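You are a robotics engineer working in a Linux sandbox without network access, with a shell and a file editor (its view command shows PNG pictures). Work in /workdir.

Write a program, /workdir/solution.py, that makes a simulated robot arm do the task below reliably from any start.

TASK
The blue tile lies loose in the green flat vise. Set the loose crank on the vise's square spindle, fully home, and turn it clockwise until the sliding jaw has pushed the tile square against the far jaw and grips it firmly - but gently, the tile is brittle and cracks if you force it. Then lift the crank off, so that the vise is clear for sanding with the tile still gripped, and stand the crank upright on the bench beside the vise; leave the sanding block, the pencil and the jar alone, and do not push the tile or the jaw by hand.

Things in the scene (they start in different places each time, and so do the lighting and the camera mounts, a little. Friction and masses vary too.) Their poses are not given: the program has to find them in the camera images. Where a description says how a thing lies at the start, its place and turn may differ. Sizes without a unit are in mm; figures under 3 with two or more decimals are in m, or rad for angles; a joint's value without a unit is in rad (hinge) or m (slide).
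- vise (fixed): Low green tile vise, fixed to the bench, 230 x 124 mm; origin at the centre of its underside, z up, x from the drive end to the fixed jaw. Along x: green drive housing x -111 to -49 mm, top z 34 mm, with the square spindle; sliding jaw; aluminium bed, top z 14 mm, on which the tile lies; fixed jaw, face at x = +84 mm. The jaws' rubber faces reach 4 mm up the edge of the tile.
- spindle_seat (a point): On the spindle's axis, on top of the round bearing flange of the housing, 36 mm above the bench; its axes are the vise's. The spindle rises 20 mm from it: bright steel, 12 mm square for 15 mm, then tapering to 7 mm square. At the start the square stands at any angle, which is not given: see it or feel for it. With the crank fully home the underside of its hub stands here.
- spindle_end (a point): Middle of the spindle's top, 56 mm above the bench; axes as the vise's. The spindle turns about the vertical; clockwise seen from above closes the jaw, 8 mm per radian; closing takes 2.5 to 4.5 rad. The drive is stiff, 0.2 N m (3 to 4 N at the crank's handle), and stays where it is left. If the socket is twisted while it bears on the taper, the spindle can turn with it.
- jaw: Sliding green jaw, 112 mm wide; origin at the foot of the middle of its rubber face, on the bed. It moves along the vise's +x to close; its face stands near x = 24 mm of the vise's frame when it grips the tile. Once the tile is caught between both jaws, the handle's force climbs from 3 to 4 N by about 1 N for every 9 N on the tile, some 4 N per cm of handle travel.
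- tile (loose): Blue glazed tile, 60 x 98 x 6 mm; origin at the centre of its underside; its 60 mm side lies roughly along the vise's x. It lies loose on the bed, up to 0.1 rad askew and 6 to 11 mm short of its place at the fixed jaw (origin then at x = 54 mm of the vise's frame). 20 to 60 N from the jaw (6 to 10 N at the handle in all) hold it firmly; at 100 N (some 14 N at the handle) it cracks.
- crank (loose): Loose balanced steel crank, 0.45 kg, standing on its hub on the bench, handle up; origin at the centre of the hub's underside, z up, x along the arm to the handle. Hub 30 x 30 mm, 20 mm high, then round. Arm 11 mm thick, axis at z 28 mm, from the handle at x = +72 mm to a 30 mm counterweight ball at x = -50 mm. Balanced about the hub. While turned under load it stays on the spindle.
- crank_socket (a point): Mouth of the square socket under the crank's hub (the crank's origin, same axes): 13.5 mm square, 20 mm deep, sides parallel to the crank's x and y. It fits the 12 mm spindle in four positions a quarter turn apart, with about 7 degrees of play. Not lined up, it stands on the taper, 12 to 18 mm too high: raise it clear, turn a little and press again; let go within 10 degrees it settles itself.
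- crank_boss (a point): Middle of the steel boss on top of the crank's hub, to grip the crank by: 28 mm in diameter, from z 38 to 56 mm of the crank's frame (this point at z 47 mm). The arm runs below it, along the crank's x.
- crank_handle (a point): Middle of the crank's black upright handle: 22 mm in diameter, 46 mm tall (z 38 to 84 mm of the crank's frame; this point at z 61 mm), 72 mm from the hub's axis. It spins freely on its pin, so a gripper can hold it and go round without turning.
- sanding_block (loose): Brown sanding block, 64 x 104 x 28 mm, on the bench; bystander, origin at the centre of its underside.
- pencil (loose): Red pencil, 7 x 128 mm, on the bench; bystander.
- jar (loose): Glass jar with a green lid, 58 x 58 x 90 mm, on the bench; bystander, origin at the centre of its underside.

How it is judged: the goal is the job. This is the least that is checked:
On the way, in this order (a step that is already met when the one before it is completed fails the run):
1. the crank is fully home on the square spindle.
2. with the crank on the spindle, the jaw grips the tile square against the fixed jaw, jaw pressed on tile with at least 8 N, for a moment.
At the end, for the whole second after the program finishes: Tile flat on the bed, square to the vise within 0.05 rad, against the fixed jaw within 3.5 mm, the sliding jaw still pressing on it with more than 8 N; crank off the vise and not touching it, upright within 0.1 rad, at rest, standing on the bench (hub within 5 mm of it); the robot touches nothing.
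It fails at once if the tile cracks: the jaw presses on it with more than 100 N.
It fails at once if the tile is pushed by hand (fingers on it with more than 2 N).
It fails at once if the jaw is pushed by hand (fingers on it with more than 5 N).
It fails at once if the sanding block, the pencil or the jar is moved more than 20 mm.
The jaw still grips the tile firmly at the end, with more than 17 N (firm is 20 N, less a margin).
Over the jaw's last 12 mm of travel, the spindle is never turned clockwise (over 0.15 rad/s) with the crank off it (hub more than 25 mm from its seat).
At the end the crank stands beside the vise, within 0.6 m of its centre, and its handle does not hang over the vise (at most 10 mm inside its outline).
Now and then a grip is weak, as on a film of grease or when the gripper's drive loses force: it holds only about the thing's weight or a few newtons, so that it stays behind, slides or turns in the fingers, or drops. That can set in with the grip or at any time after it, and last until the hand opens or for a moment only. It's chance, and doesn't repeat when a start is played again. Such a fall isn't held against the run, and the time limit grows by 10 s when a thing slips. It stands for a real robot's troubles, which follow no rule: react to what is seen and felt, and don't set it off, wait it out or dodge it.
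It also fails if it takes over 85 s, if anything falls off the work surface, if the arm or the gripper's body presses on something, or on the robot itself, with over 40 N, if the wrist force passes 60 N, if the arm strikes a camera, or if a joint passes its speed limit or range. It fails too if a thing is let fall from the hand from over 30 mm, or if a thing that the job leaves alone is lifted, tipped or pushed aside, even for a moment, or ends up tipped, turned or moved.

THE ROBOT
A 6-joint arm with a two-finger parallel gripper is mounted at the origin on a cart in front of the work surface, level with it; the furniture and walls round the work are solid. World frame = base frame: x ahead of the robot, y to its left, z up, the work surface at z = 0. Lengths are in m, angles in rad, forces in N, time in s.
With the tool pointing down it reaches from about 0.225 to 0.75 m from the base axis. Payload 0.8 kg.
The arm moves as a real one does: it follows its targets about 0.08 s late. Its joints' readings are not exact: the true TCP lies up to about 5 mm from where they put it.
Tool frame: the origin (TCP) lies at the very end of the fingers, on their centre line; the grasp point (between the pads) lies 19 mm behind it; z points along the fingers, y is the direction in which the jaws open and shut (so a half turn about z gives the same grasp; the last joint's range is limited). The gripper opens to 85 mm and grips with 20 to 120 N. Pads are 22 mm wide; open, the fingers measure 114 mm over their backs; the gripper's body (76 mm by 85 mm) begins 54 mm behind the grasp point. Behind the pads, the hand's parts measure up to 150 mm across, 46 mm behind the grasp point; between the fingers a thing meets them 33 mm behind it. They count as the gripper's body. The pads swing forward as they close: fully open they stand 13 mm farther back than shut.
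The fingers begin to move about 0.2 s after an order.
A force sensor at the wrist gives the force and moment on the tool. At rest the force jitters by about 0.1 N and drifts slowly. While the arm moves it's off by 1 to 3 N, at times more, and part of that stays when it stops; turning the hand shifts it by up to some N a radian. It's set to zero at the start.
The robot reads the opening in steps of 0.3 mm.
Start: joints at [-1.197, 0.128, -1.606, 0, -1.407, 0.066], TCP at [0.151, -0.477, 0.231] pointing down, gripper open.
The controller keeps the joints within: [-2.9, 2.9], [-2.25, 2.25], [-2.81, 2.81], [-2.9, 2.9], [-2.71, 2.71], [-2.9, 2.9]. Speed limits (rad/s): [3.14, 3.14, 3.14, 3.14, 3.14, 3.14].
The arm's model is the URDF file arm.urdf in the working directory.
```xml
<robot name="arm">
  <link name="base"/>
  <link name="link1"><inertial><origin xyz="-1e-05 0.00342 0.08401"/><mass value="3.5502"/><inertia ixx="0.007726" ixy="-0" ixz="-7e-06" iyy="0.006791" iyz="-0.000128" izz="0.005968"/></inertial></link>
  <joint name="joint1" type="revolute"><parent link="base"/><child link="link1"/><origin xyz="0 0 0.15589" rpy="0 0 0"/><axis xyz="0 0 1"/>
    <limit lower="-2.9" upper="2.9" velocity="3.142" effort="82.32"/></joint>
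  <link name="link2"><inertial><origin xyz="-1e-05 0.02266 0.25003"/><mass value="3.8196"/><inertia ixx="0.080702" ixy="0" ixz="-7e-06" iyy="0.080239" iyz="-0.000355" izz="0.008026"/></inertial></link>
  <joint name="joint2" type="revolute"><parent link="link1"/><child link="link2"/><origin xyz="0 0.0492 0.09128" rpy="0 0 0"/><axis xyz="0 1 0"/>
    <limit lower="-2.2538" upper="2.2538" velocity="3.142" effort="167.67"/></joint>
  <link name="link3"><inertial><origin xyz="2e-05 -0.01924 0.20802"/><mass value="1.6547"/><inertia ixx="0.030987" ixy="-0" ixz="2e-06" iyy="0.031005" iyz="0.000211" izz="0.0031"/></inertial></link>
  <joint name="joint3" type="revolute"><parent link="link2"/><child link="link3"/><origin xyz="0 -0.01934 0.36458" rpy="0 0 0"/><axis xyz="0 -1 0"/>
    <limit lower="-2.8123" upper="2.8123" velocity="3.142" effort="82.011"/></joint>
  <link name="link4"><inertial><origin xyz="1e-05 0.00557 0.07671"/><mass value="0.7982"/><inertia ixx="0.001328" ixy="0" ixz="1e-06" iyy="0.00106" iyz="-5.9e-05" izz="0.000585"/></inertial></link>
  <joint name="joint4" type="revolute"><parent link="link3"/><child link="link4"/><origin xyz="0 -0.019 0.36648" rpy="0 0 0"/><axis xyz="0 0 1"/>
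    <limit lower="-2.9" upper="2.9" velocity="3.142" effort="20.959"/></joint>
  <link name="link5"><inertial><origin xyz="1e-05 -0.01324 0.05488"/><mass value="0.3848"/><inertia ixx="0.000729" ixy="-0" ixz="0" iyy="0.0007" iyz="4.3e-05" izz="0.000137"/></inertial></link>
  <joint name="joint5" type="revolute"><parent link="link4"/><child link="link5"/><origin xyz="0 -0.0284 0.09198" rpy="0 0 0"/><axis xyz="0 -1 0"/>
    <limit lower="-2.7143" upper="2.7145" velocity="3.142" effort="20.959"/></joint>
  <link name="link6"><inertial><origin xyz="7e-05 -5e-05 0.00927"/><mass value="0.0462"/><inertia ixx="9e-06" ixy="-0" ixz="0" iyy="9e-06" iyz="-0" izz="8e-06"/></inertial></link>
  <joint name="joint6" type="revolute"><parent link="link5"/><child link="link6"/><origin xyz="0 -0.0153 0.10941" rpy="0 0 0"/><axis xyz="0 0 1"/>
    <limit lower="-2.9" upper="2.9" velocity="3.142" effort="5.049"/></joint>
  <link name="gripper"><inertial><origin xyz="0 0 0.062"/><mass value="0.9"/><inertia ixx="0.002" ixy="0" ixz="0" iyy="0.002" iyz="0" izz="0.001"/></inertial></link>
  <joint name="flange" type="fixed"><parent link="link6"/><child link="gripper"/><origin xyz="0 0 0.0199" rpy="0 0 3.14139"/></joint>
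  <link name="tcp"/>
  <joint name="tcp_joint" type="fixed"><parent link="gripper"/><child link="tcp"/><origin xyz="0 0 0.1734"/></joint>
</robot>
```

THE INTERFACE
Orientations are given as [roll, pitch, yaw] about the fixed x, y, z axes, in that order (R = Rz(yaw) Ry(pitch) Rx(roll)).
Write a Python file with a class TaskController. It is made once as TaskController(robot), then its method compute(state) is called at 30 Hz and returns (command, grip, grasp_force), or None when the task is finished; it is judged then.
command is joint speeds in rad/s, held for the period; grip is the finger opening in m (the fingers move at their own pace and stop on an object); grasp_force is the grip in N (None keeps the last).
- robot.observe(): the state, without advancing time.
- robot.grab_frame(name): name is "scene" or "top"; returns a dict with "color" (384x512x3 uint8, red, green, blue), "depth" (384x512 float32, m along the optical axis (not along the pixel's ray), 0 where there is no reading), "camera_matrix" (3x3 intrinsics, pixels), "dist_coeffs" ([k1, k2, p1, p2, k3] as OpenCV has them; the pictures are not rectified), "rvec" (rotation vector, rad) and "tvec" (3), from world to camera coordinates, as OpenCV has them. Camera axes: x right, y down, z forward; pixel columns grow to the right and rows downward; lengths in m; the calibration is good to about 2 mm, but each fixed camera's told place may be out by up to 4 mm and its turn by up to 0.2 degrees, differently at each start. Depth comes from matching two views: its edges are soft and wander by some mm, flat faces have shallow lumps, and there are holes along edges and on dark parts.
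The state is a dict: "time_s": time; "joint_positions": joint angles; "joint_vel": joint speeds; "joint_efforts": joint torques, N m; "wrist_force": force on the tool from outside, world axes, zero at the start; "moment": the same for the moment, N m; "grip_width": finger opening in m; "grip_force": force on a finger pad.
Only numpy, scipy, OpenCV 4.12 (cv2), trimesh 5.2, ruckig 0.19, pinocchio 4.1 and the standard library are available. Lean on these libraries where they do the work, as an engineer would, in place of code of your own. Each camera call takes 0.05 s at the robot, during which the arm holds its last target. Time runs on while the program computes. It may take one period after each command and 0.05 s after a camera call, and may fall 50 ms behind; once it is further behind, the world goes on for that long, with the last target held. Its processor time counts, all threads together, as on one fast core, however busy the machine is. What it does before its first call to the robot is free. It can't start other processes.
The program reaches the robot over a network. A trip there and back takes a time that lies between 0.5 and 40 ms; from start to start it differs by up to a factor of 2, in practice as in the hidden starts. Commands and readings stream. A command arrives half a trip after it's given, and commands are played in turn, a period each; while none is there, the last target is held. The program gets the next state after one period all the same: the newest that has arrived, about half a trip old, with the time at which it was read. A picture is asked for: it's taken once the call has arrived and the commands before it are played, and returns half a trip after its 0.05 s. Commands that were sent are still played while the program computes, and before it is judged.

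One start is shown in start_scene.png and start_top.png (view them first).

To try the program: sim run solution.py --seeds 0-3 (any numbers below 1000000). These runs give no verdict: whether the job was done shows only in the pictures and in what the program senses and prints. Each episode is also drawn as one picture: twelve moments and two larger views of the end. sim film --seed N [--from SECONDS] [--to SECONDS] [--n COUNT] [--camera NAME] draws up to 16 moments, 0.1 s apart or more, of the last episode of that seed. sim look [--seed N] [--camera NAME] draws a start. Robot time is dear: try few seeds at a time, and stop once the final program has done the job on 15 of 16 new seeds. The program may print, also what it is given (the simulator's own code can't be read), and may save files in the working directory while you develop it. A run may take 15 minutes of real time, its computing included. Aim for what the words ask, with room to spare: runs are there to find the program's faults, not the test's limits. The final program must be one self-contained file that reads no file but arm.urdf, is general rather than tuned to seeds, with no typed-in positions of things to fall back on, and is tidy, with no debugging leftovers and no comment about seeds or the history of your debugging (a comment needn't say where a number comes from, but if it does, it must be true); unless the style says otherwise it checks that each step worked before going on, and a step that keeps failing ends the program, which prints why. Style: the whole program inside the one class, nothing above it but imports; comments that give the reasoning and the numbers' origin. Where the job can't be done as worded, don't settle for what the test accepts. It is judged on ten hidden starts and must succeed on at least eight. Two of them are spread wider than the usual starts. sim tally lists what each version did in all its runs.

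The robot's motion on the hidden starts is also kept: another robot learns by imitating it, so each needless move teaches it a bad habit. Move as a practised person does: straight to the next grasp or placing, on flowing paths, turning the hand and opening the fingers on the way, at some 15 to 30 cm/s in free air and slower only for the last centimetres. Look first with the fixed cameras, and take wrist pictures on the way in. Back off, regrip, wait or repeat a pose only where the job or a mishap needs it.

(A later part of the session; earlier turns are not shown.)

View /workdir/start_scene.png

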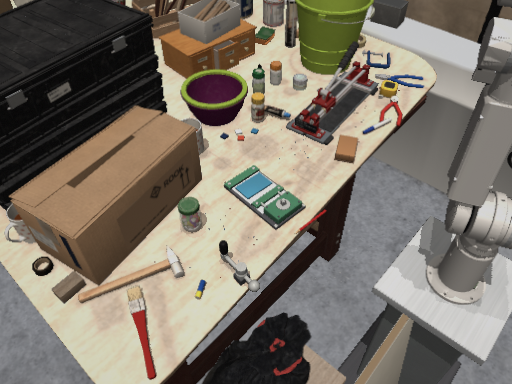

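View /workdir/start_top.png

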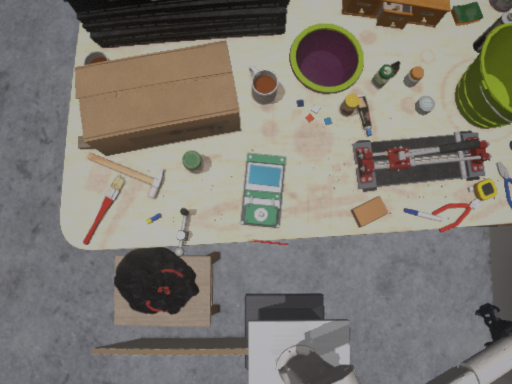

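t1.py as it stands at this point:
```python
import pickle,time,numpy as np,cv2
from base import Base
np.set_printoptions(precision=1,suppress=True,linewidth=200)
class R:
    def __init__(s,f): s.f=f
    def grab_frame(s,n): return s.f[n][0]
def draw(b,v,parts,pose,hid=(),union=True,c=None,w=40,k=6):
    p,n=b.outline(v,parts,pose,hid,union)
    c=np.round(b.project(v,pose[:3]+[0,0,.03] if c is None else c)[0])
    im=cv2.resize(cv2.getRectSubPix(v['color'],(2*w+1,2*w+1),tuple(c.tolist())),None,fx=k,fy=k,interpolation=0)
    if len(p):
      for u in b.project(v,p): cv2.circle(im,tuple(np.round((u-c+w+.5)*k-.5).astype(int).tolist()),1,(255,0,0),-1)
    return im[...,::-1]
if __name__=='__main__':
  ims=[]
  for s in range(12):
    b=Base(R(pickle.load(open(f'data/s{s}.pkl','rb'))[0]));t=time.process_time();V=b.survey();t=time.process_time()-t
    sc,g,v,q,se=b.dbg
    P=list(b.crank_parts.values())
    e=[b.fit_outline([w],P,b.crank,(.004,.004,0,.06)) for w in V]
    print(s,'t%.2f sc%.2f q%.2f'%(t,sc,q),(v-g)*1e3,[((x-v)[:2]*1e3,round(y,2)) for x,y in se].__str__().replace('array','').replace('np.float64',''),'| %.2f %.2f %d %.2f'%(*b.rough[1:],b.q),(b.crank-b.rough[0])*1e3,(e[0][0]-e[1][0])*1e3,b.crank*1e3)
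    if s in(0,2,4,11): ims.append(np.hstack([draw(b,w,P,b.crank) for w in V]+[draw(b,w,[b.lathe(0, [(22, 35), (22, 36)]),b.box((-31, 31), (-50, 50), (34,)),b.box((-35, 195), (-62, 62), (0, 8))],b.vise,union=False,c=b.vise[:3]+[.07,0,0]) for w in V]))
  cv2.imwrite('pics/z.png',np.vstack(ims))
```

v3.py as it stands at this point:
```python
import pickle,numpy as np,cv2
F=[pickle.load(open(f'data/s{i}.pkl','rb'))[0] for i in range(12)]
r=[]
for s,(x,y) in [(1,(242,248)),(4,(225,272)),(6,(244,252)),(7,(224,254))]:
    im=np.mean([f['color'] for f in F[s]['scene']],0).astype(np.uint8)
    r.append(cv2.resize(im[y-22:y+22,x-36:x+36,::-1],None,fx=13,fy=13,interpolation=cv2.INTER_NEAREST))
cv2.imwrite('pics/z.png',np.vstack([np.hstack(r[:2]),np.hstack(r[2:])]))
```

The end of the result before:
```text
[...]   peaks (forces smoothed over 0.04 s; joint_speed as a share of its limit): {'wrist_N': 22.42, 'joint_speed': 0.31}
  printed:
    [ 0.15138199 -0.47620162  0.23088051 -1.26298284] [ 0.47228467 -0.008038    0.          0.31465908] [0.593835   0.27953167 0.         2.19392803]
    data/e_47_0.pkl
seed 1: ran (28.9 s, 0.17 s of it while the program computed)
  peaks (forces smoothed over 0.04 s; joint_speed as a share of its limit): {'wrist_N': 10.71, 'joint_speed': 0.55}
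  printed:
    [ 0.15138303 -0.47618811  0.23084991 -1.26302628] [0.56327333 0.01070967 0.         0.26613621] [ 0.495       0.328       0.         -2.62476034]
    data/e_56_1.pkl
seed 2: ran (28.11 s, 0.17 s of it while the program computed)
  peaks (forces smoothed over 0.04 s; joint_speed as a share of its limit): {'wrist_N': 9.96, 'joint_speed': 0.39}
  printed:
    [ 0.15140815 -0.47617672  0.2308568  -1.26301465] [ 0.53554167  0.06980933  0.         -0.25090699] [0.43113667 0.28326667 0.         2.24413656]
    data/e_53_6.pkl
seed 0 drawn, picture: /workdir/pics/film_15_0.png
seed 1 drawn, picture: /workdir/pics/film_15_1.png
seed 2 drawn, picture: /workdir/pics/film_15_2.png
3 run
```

```bash
cd /workdir; cat > pl.py <<'E'
import pickle,sys,numpy as np,cv2
def plot(L,t0=0,t1=999,W=950,H=210):
    L=[l for l in L if t0<=l['time_s']<=t1]
    g=lambda k:np.array([l[k] for l in L]); t=g('time_s')
    rows=[('F',g('wrist_force')),('Mxy',g('moment')[:,:2]),('Mz',g('moment')[:,2:]),('goal-med mm',np.clip((g('goal')-np.median(g('goal'),0))[:,:3]*1e3,-25,25)),('pose-goal mm',np.clip((g('pose')-g('goal'))[:,:3]*1e3,-3,3)),('q6',g('joint_positions')[:,5:]),('w,gf',np.c_[g('grip_width')*1e3,g('grip_force')])]
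    out=[];X=(t-t[0])/(t[-1]-t[0])*(W-50)+45
    for n,Y in rows:
        im=np.full((H,W,3),255,np.uint8);lo,hi=Y.min(),Y.max()+1e-6
        f=lambda y:H-12-(y-lo)/(hi-lo)*(H-24)
        st=10**np.floor(np.log10((hi-lo)/2));st*=1 if (hi-lo)/st<8 else 2
        for y in np.arange(np.ceil(lo/st)*st,hi,st): cv2.line(im,(45,int(f(y))),(W,int(f(y))),(220,)*3);cv2.putText(im,'%.3g'%round(y,6),(0,int(f(y))+4),0,.4,(0,0,0))
        for i in range(1,len(L)):
            if L[i]['tag']!=L[i-1]['tag']:
                cv2.line(im,(int(X[i]),0),(int(X[i]),H),(180,)*3)
                if n=='q6':cv2.putText(im,L[i]['tag'][:14],(int(X[i]),20+(i*17)%150),0,.4,(0,0,0))
        for s in range(int(t[0])+1,int(t[-1])+1): cv2.putText(im,str(s),(int(np.interp(s,t,X))-4,H-1),0,.35,(0,0,0))
        for k in range(Y.shape[1]): cv2.polylines(im,[np.c_[X,f(Y[:,k])].astype(np.int32)],False,[(0,0,255),(0,150,0),(255,0,0)][k],1,cv2.LINE_AA)
        cv2.putText(im,n,(50,12),0,.5,(0,0,0));out.append(im)
    return np.vstack(out)
if __name__=='__main__':
    ims=[]
    for a in sys.argv[1:]:
        a=a.split(':');ims.append(plot(pickle.load(open(f'data/{a[0]}.pkl','rb'))[0],*map(float,a[1:])))
    cv2.imwrite('pics/p.png',np.hstack(ims))
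E
python pl.py e_47_0 e_56_1; cat > t2.py <<'E'
from t1 import *
rows=[]
for n in('e_47_0','e_56_1'):
    L,P,v,c=pickle.load(open(f'data/{n}.pkl','rb'));b=Base(None)
    for k in(3,4):
        r=[]
        for p in P[1:6]:
            w=p[k];cc=np.round(b.project(w,p[1][:3]+[0,0,.04])[0])
            r.append(cv2.resize(cv2.getRectSubPix(w['color'],(100,100),tuple((cc+.5).tolist())),None,fx=4,fy=4,interpolation=0)[...,::-1])
        rows.append(np.hstack(r))
cv2.imwrite('pics/z.png',np.vstack(rows))
E
python t2.py
```

View /workdir/pics/p.png

View /workdir/pics/z.png

View /workdir/pics/film_15_0.png

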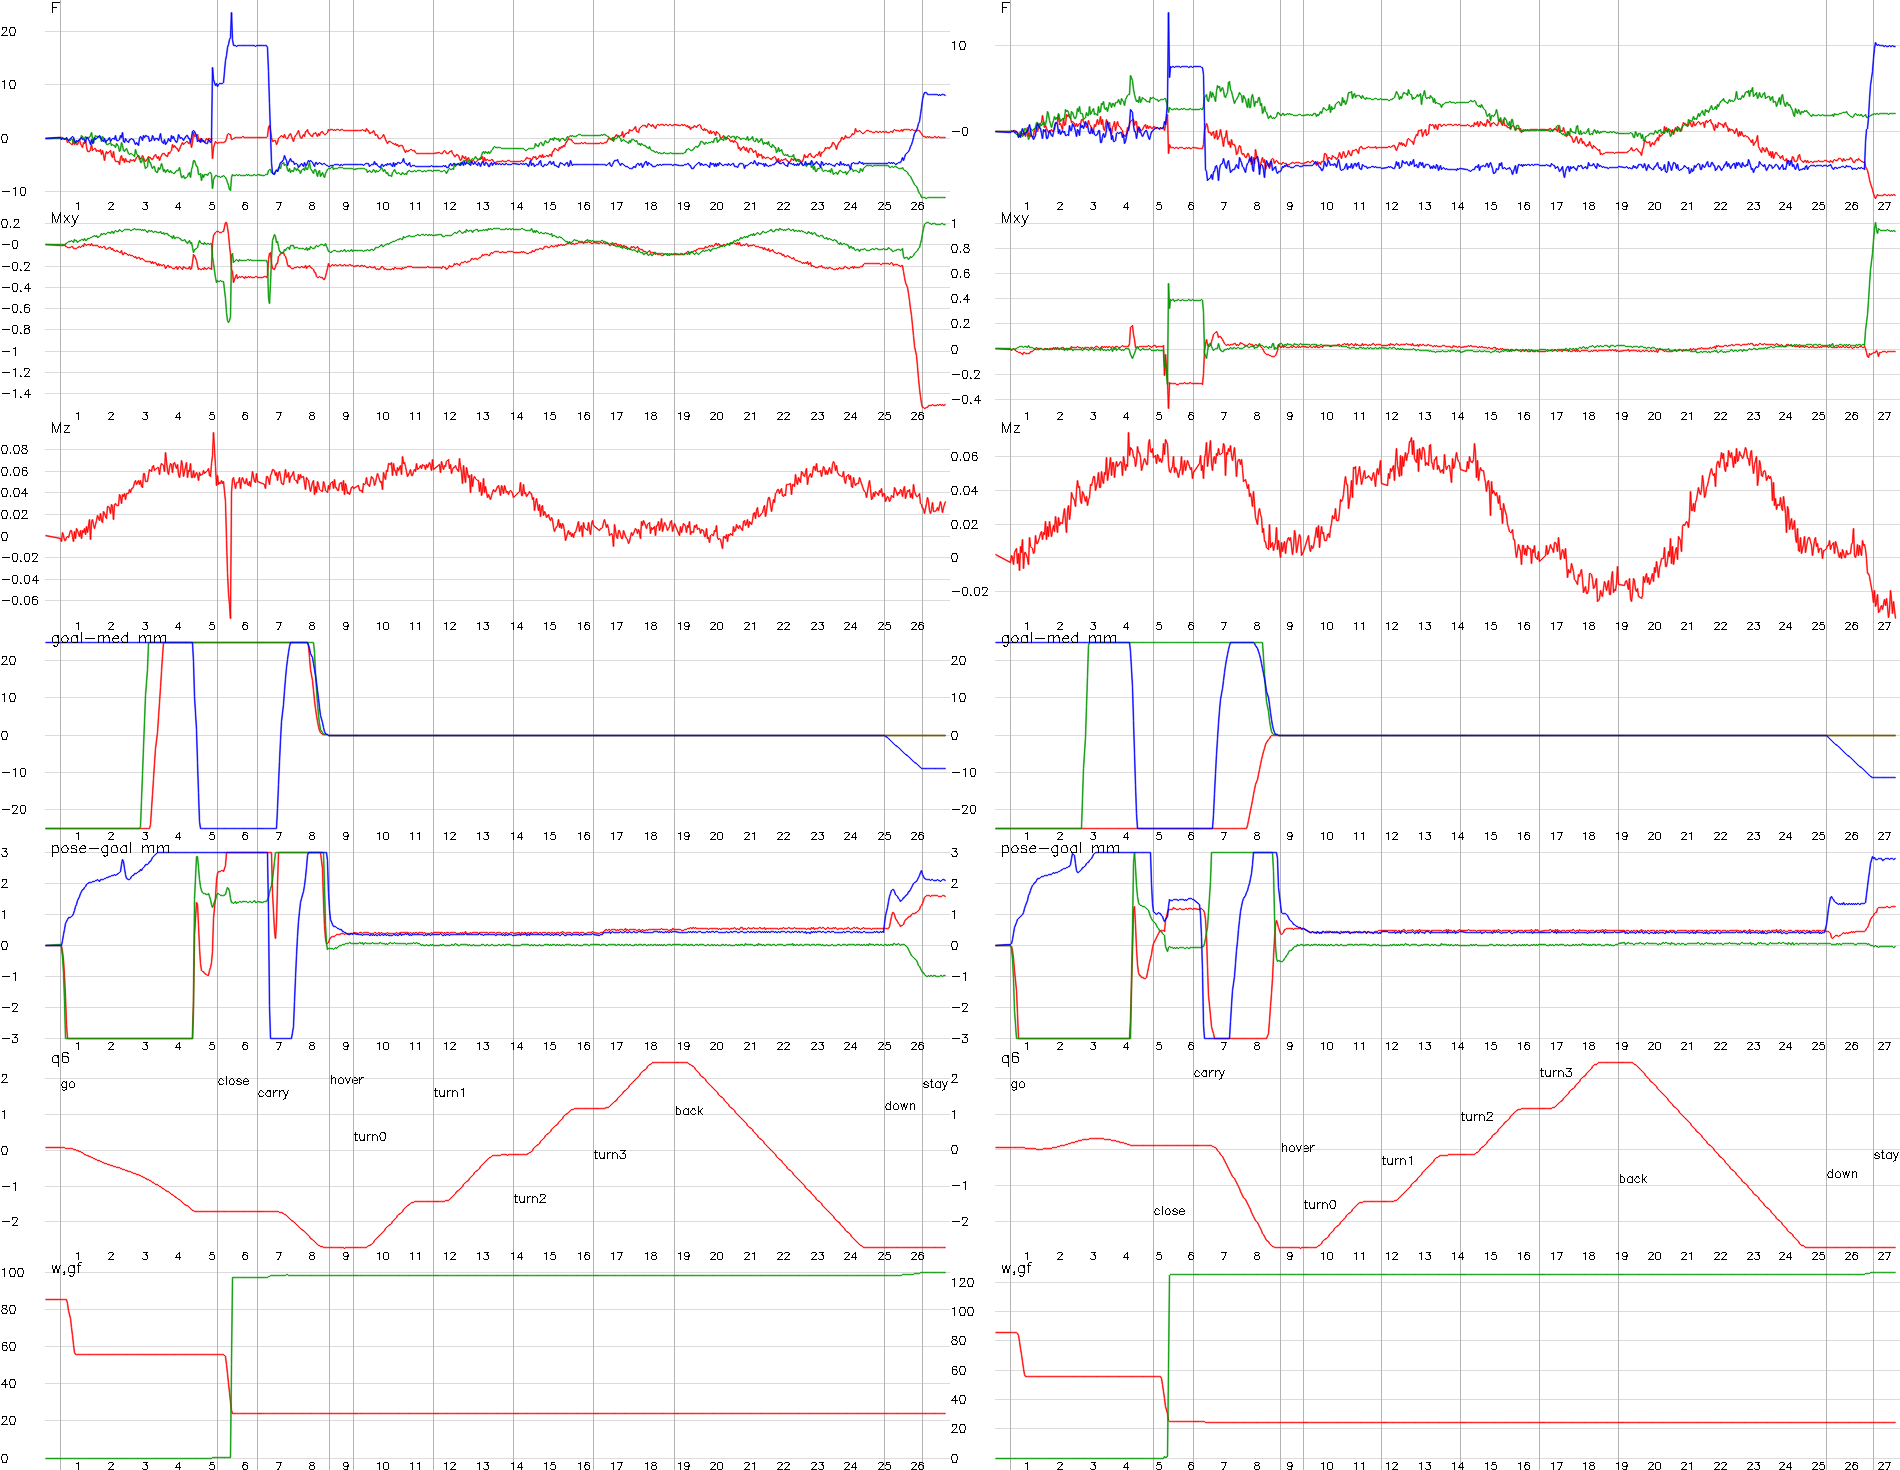

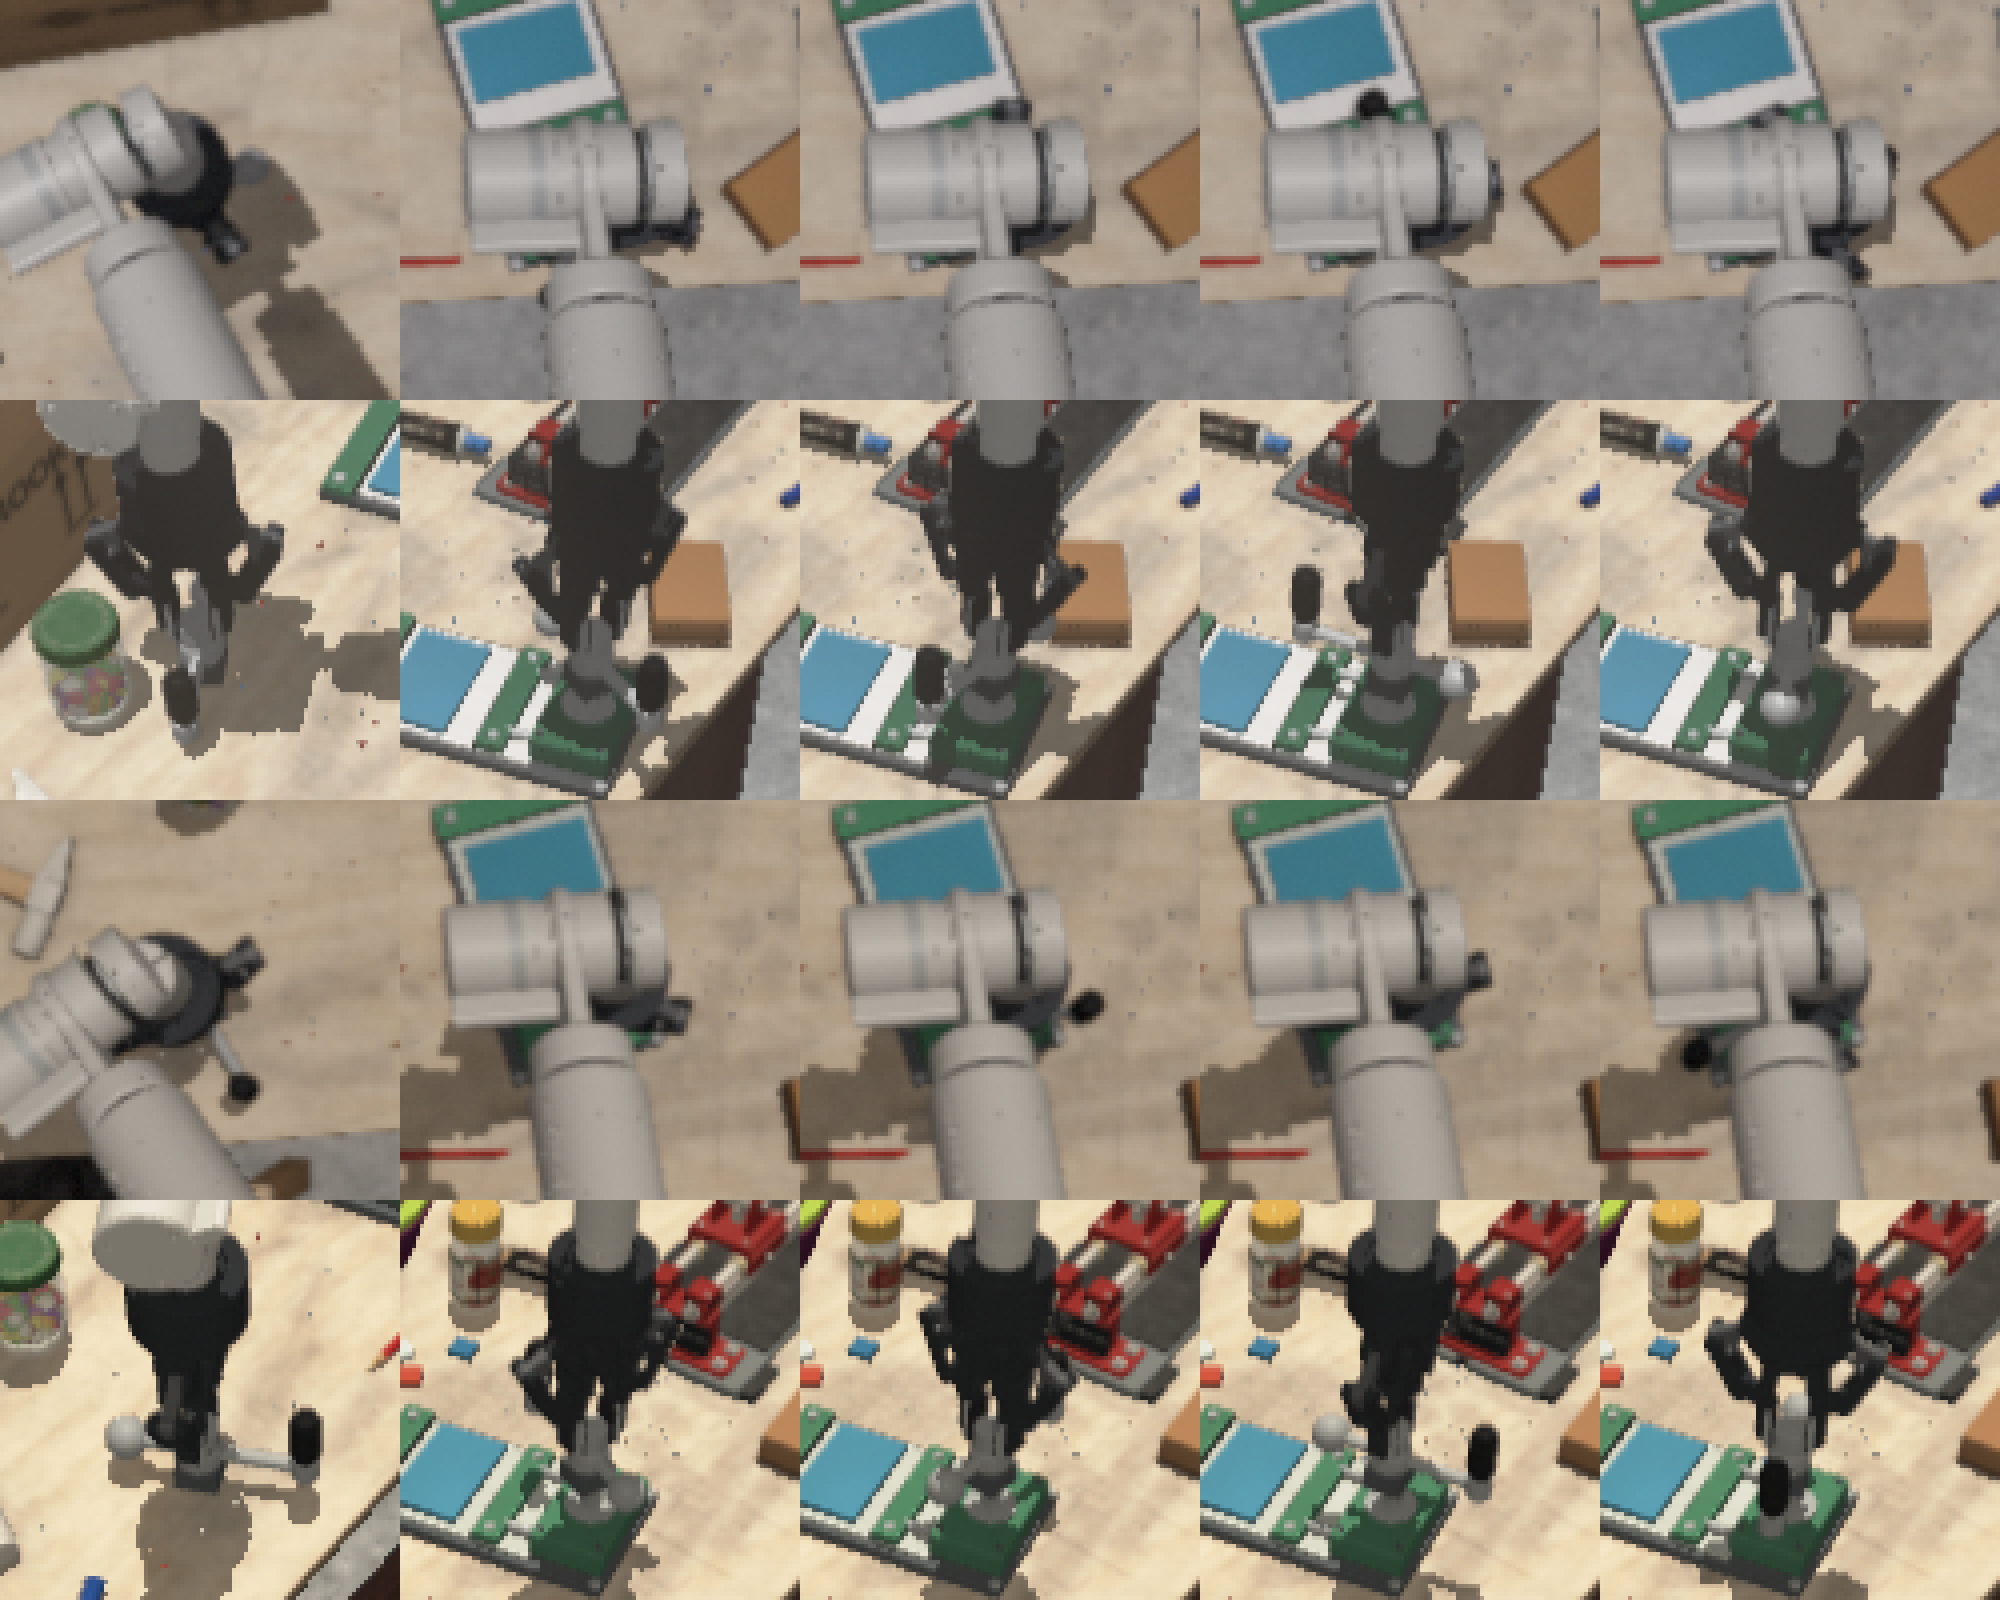

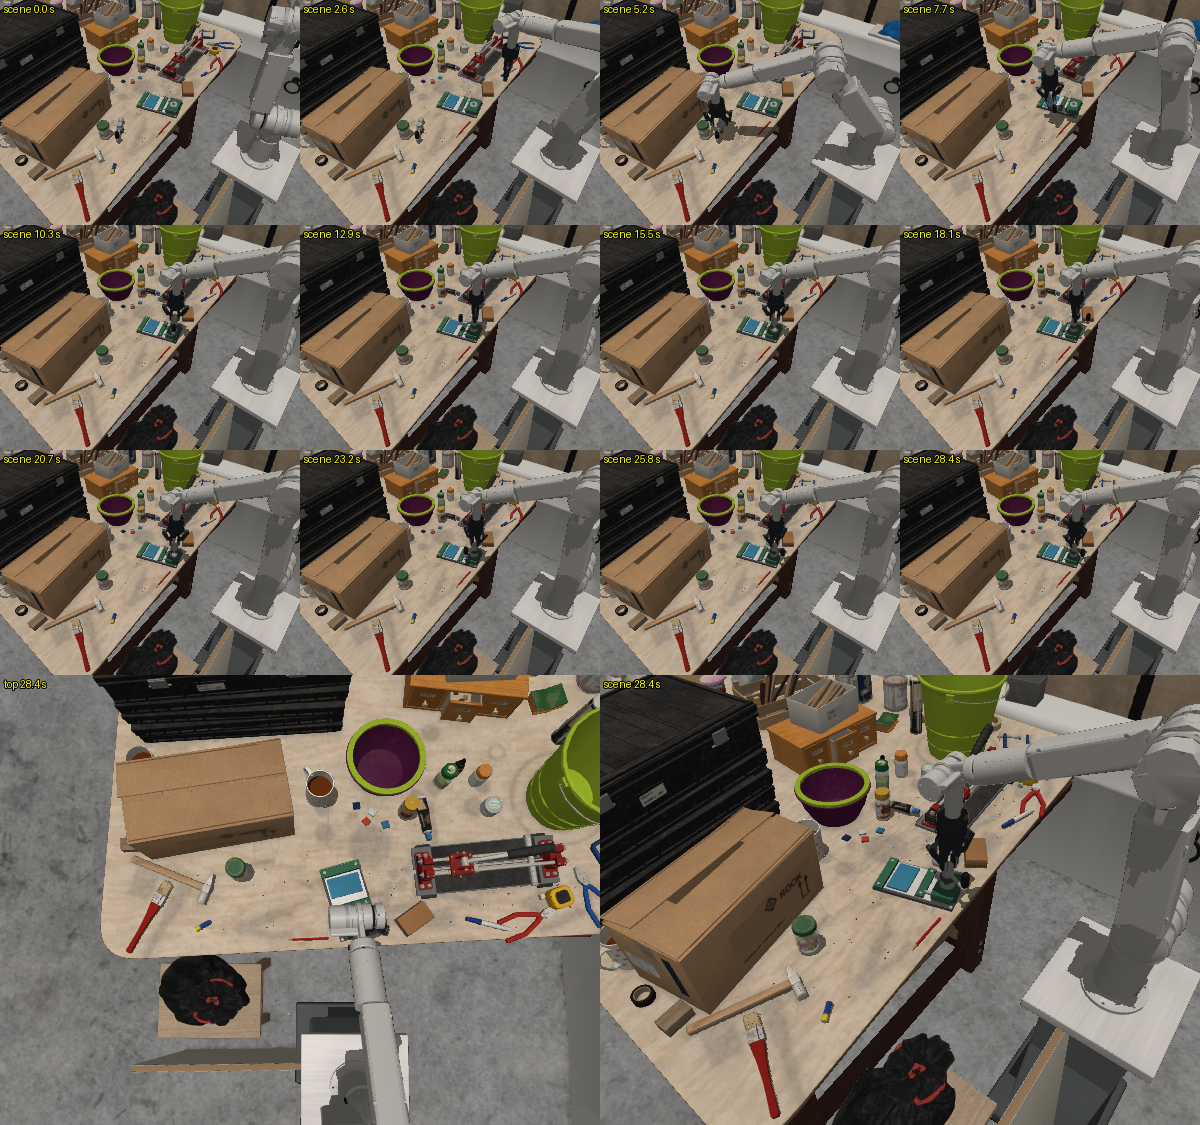

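```bash
cd /workdir; cat >> base.py <<'E'

    def hand_model(self, opening):
        w = opening * 500
        parts = [self.lathe(0, [(36, 73), (42, 100), (40, 173)])]
        for s in (-1, 1):
            parts.append(self.box((-11, 11), (s * w, s * (w + 15)), (0, 45)))
            parts.append(np.vstack([self.box((-14, 14), (s * w, s * (w + 17)), (38,)), self.box((-19, 19), (s * w, s * (w + 35)), (65,)), self.box((-19, 19), (0, s * 68), (90, 110))]))
        return parts
E
cat > t3.py <<'E'
from t1 import *
rows=[]
for n in('e_47_0','e_56_1','e_53_6'):
    L,P,v,c=pickle.load(open(f'data/{n}.pkl','rb'));b=Base(None)
    g=P[1][2];r=[];A=[];y=[]
    print(n,[l['grip_width'] for l in L if l['tag']=='hover'][0],g[2])
    for p in P[2:7]:
        t=p[2];w=p[4]
        hid=[h@b.rot_z(t[3]).T+t[:3] for h in b.hand_model(.026)]
        guess=t+[0,0,-g[2],c[3]-g[3]]
        parts=list(b.crank_parts.values())
        e,q=b.fit_outline([w],parts,guess,(.012,.012,0,.06),hid)
        print((e-guess)*1e3,round(q,2))
        A+=[[1,0,np.cos(t[3])],[0,1,np.sin(t[3])]];y+=list((e-guess)[:2]*1e3)
        r.append(draw(b,w,parts,e,hid,w=33))
    x=np.linalg.lstsq(A,y)[0];print('off,ecc',x,'res',y-A@x)
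    rows.append(np.hstack(r))
    a=[l for l in L if l['tag']=='down'];print('dF',L[-1]['wrist_force']-a[0]['wrist_force'],(L[-1]['pose'][2]-g[2]-.036)*1e3)
cv2.imwrite('pics/z.png',np.vstack(rows))
E
python t3.py
```

View /workdir/pics/z.png

```text
e_47_0 0.023856000000000002 0.04333457522620063
[-2.8  3.9  0.   3.6] 0.33
[-3.3  2.8  0.  -8.8] 0.31
[-4.8  3.4  0.   6.4] 0.37
[-1.8  3.7  0.  -6. ] 0.33
[-1.5  3.9  0.  -8.8] 0.33
off,ecc [-2.9  3.5 -0.7] res [-0.6  0.6 -0.4 -0.  -1.3  0.   1.4 -0.5  0.8 -0.1]
dF [-1.  -5.9 13. ] 15.66571761670133
e_56_1 0.024424 0.037489978276031455
[-1.5  7.2  0.  28.4] 0.44
[-2.9  7.7  0.  28.4] 0.4
[-3.7  8.1  0.  -2. ] 0.42
[10.6 -8.1  0.  30. ] 0.39
[-2.4  9.6  0.  24.4] 0.41
off,ecc [0.1 4.9 3.4] res [  1.5   1.2  -3.2  -0.6  -7.1   2.4   8.9 -10.   -0.1   7. ]
dF [-4.   0.2 13.7] 19.847175202465657
e_53_6 0.024708 0.03718494660108365
[ 2.8  7.2  0.  -9.6] 0.38
[-2.4  4.3  0.   2.8] 0.37
[-6.3  7.2  0.   9.6] 0.36
[-1.4 10.5  0.   6. ] 0.34
[  2.4  12.5   0.  -14.8] 0.32
off,ecc [-1.1  8.3 -4.1] res [-0.1 -0.2 -1.5  0.2 -1.3  0.3  2.  -1.2  0.9  1. ]
dF [-0.9 -0.2 13.5] 20.795528192227053
```

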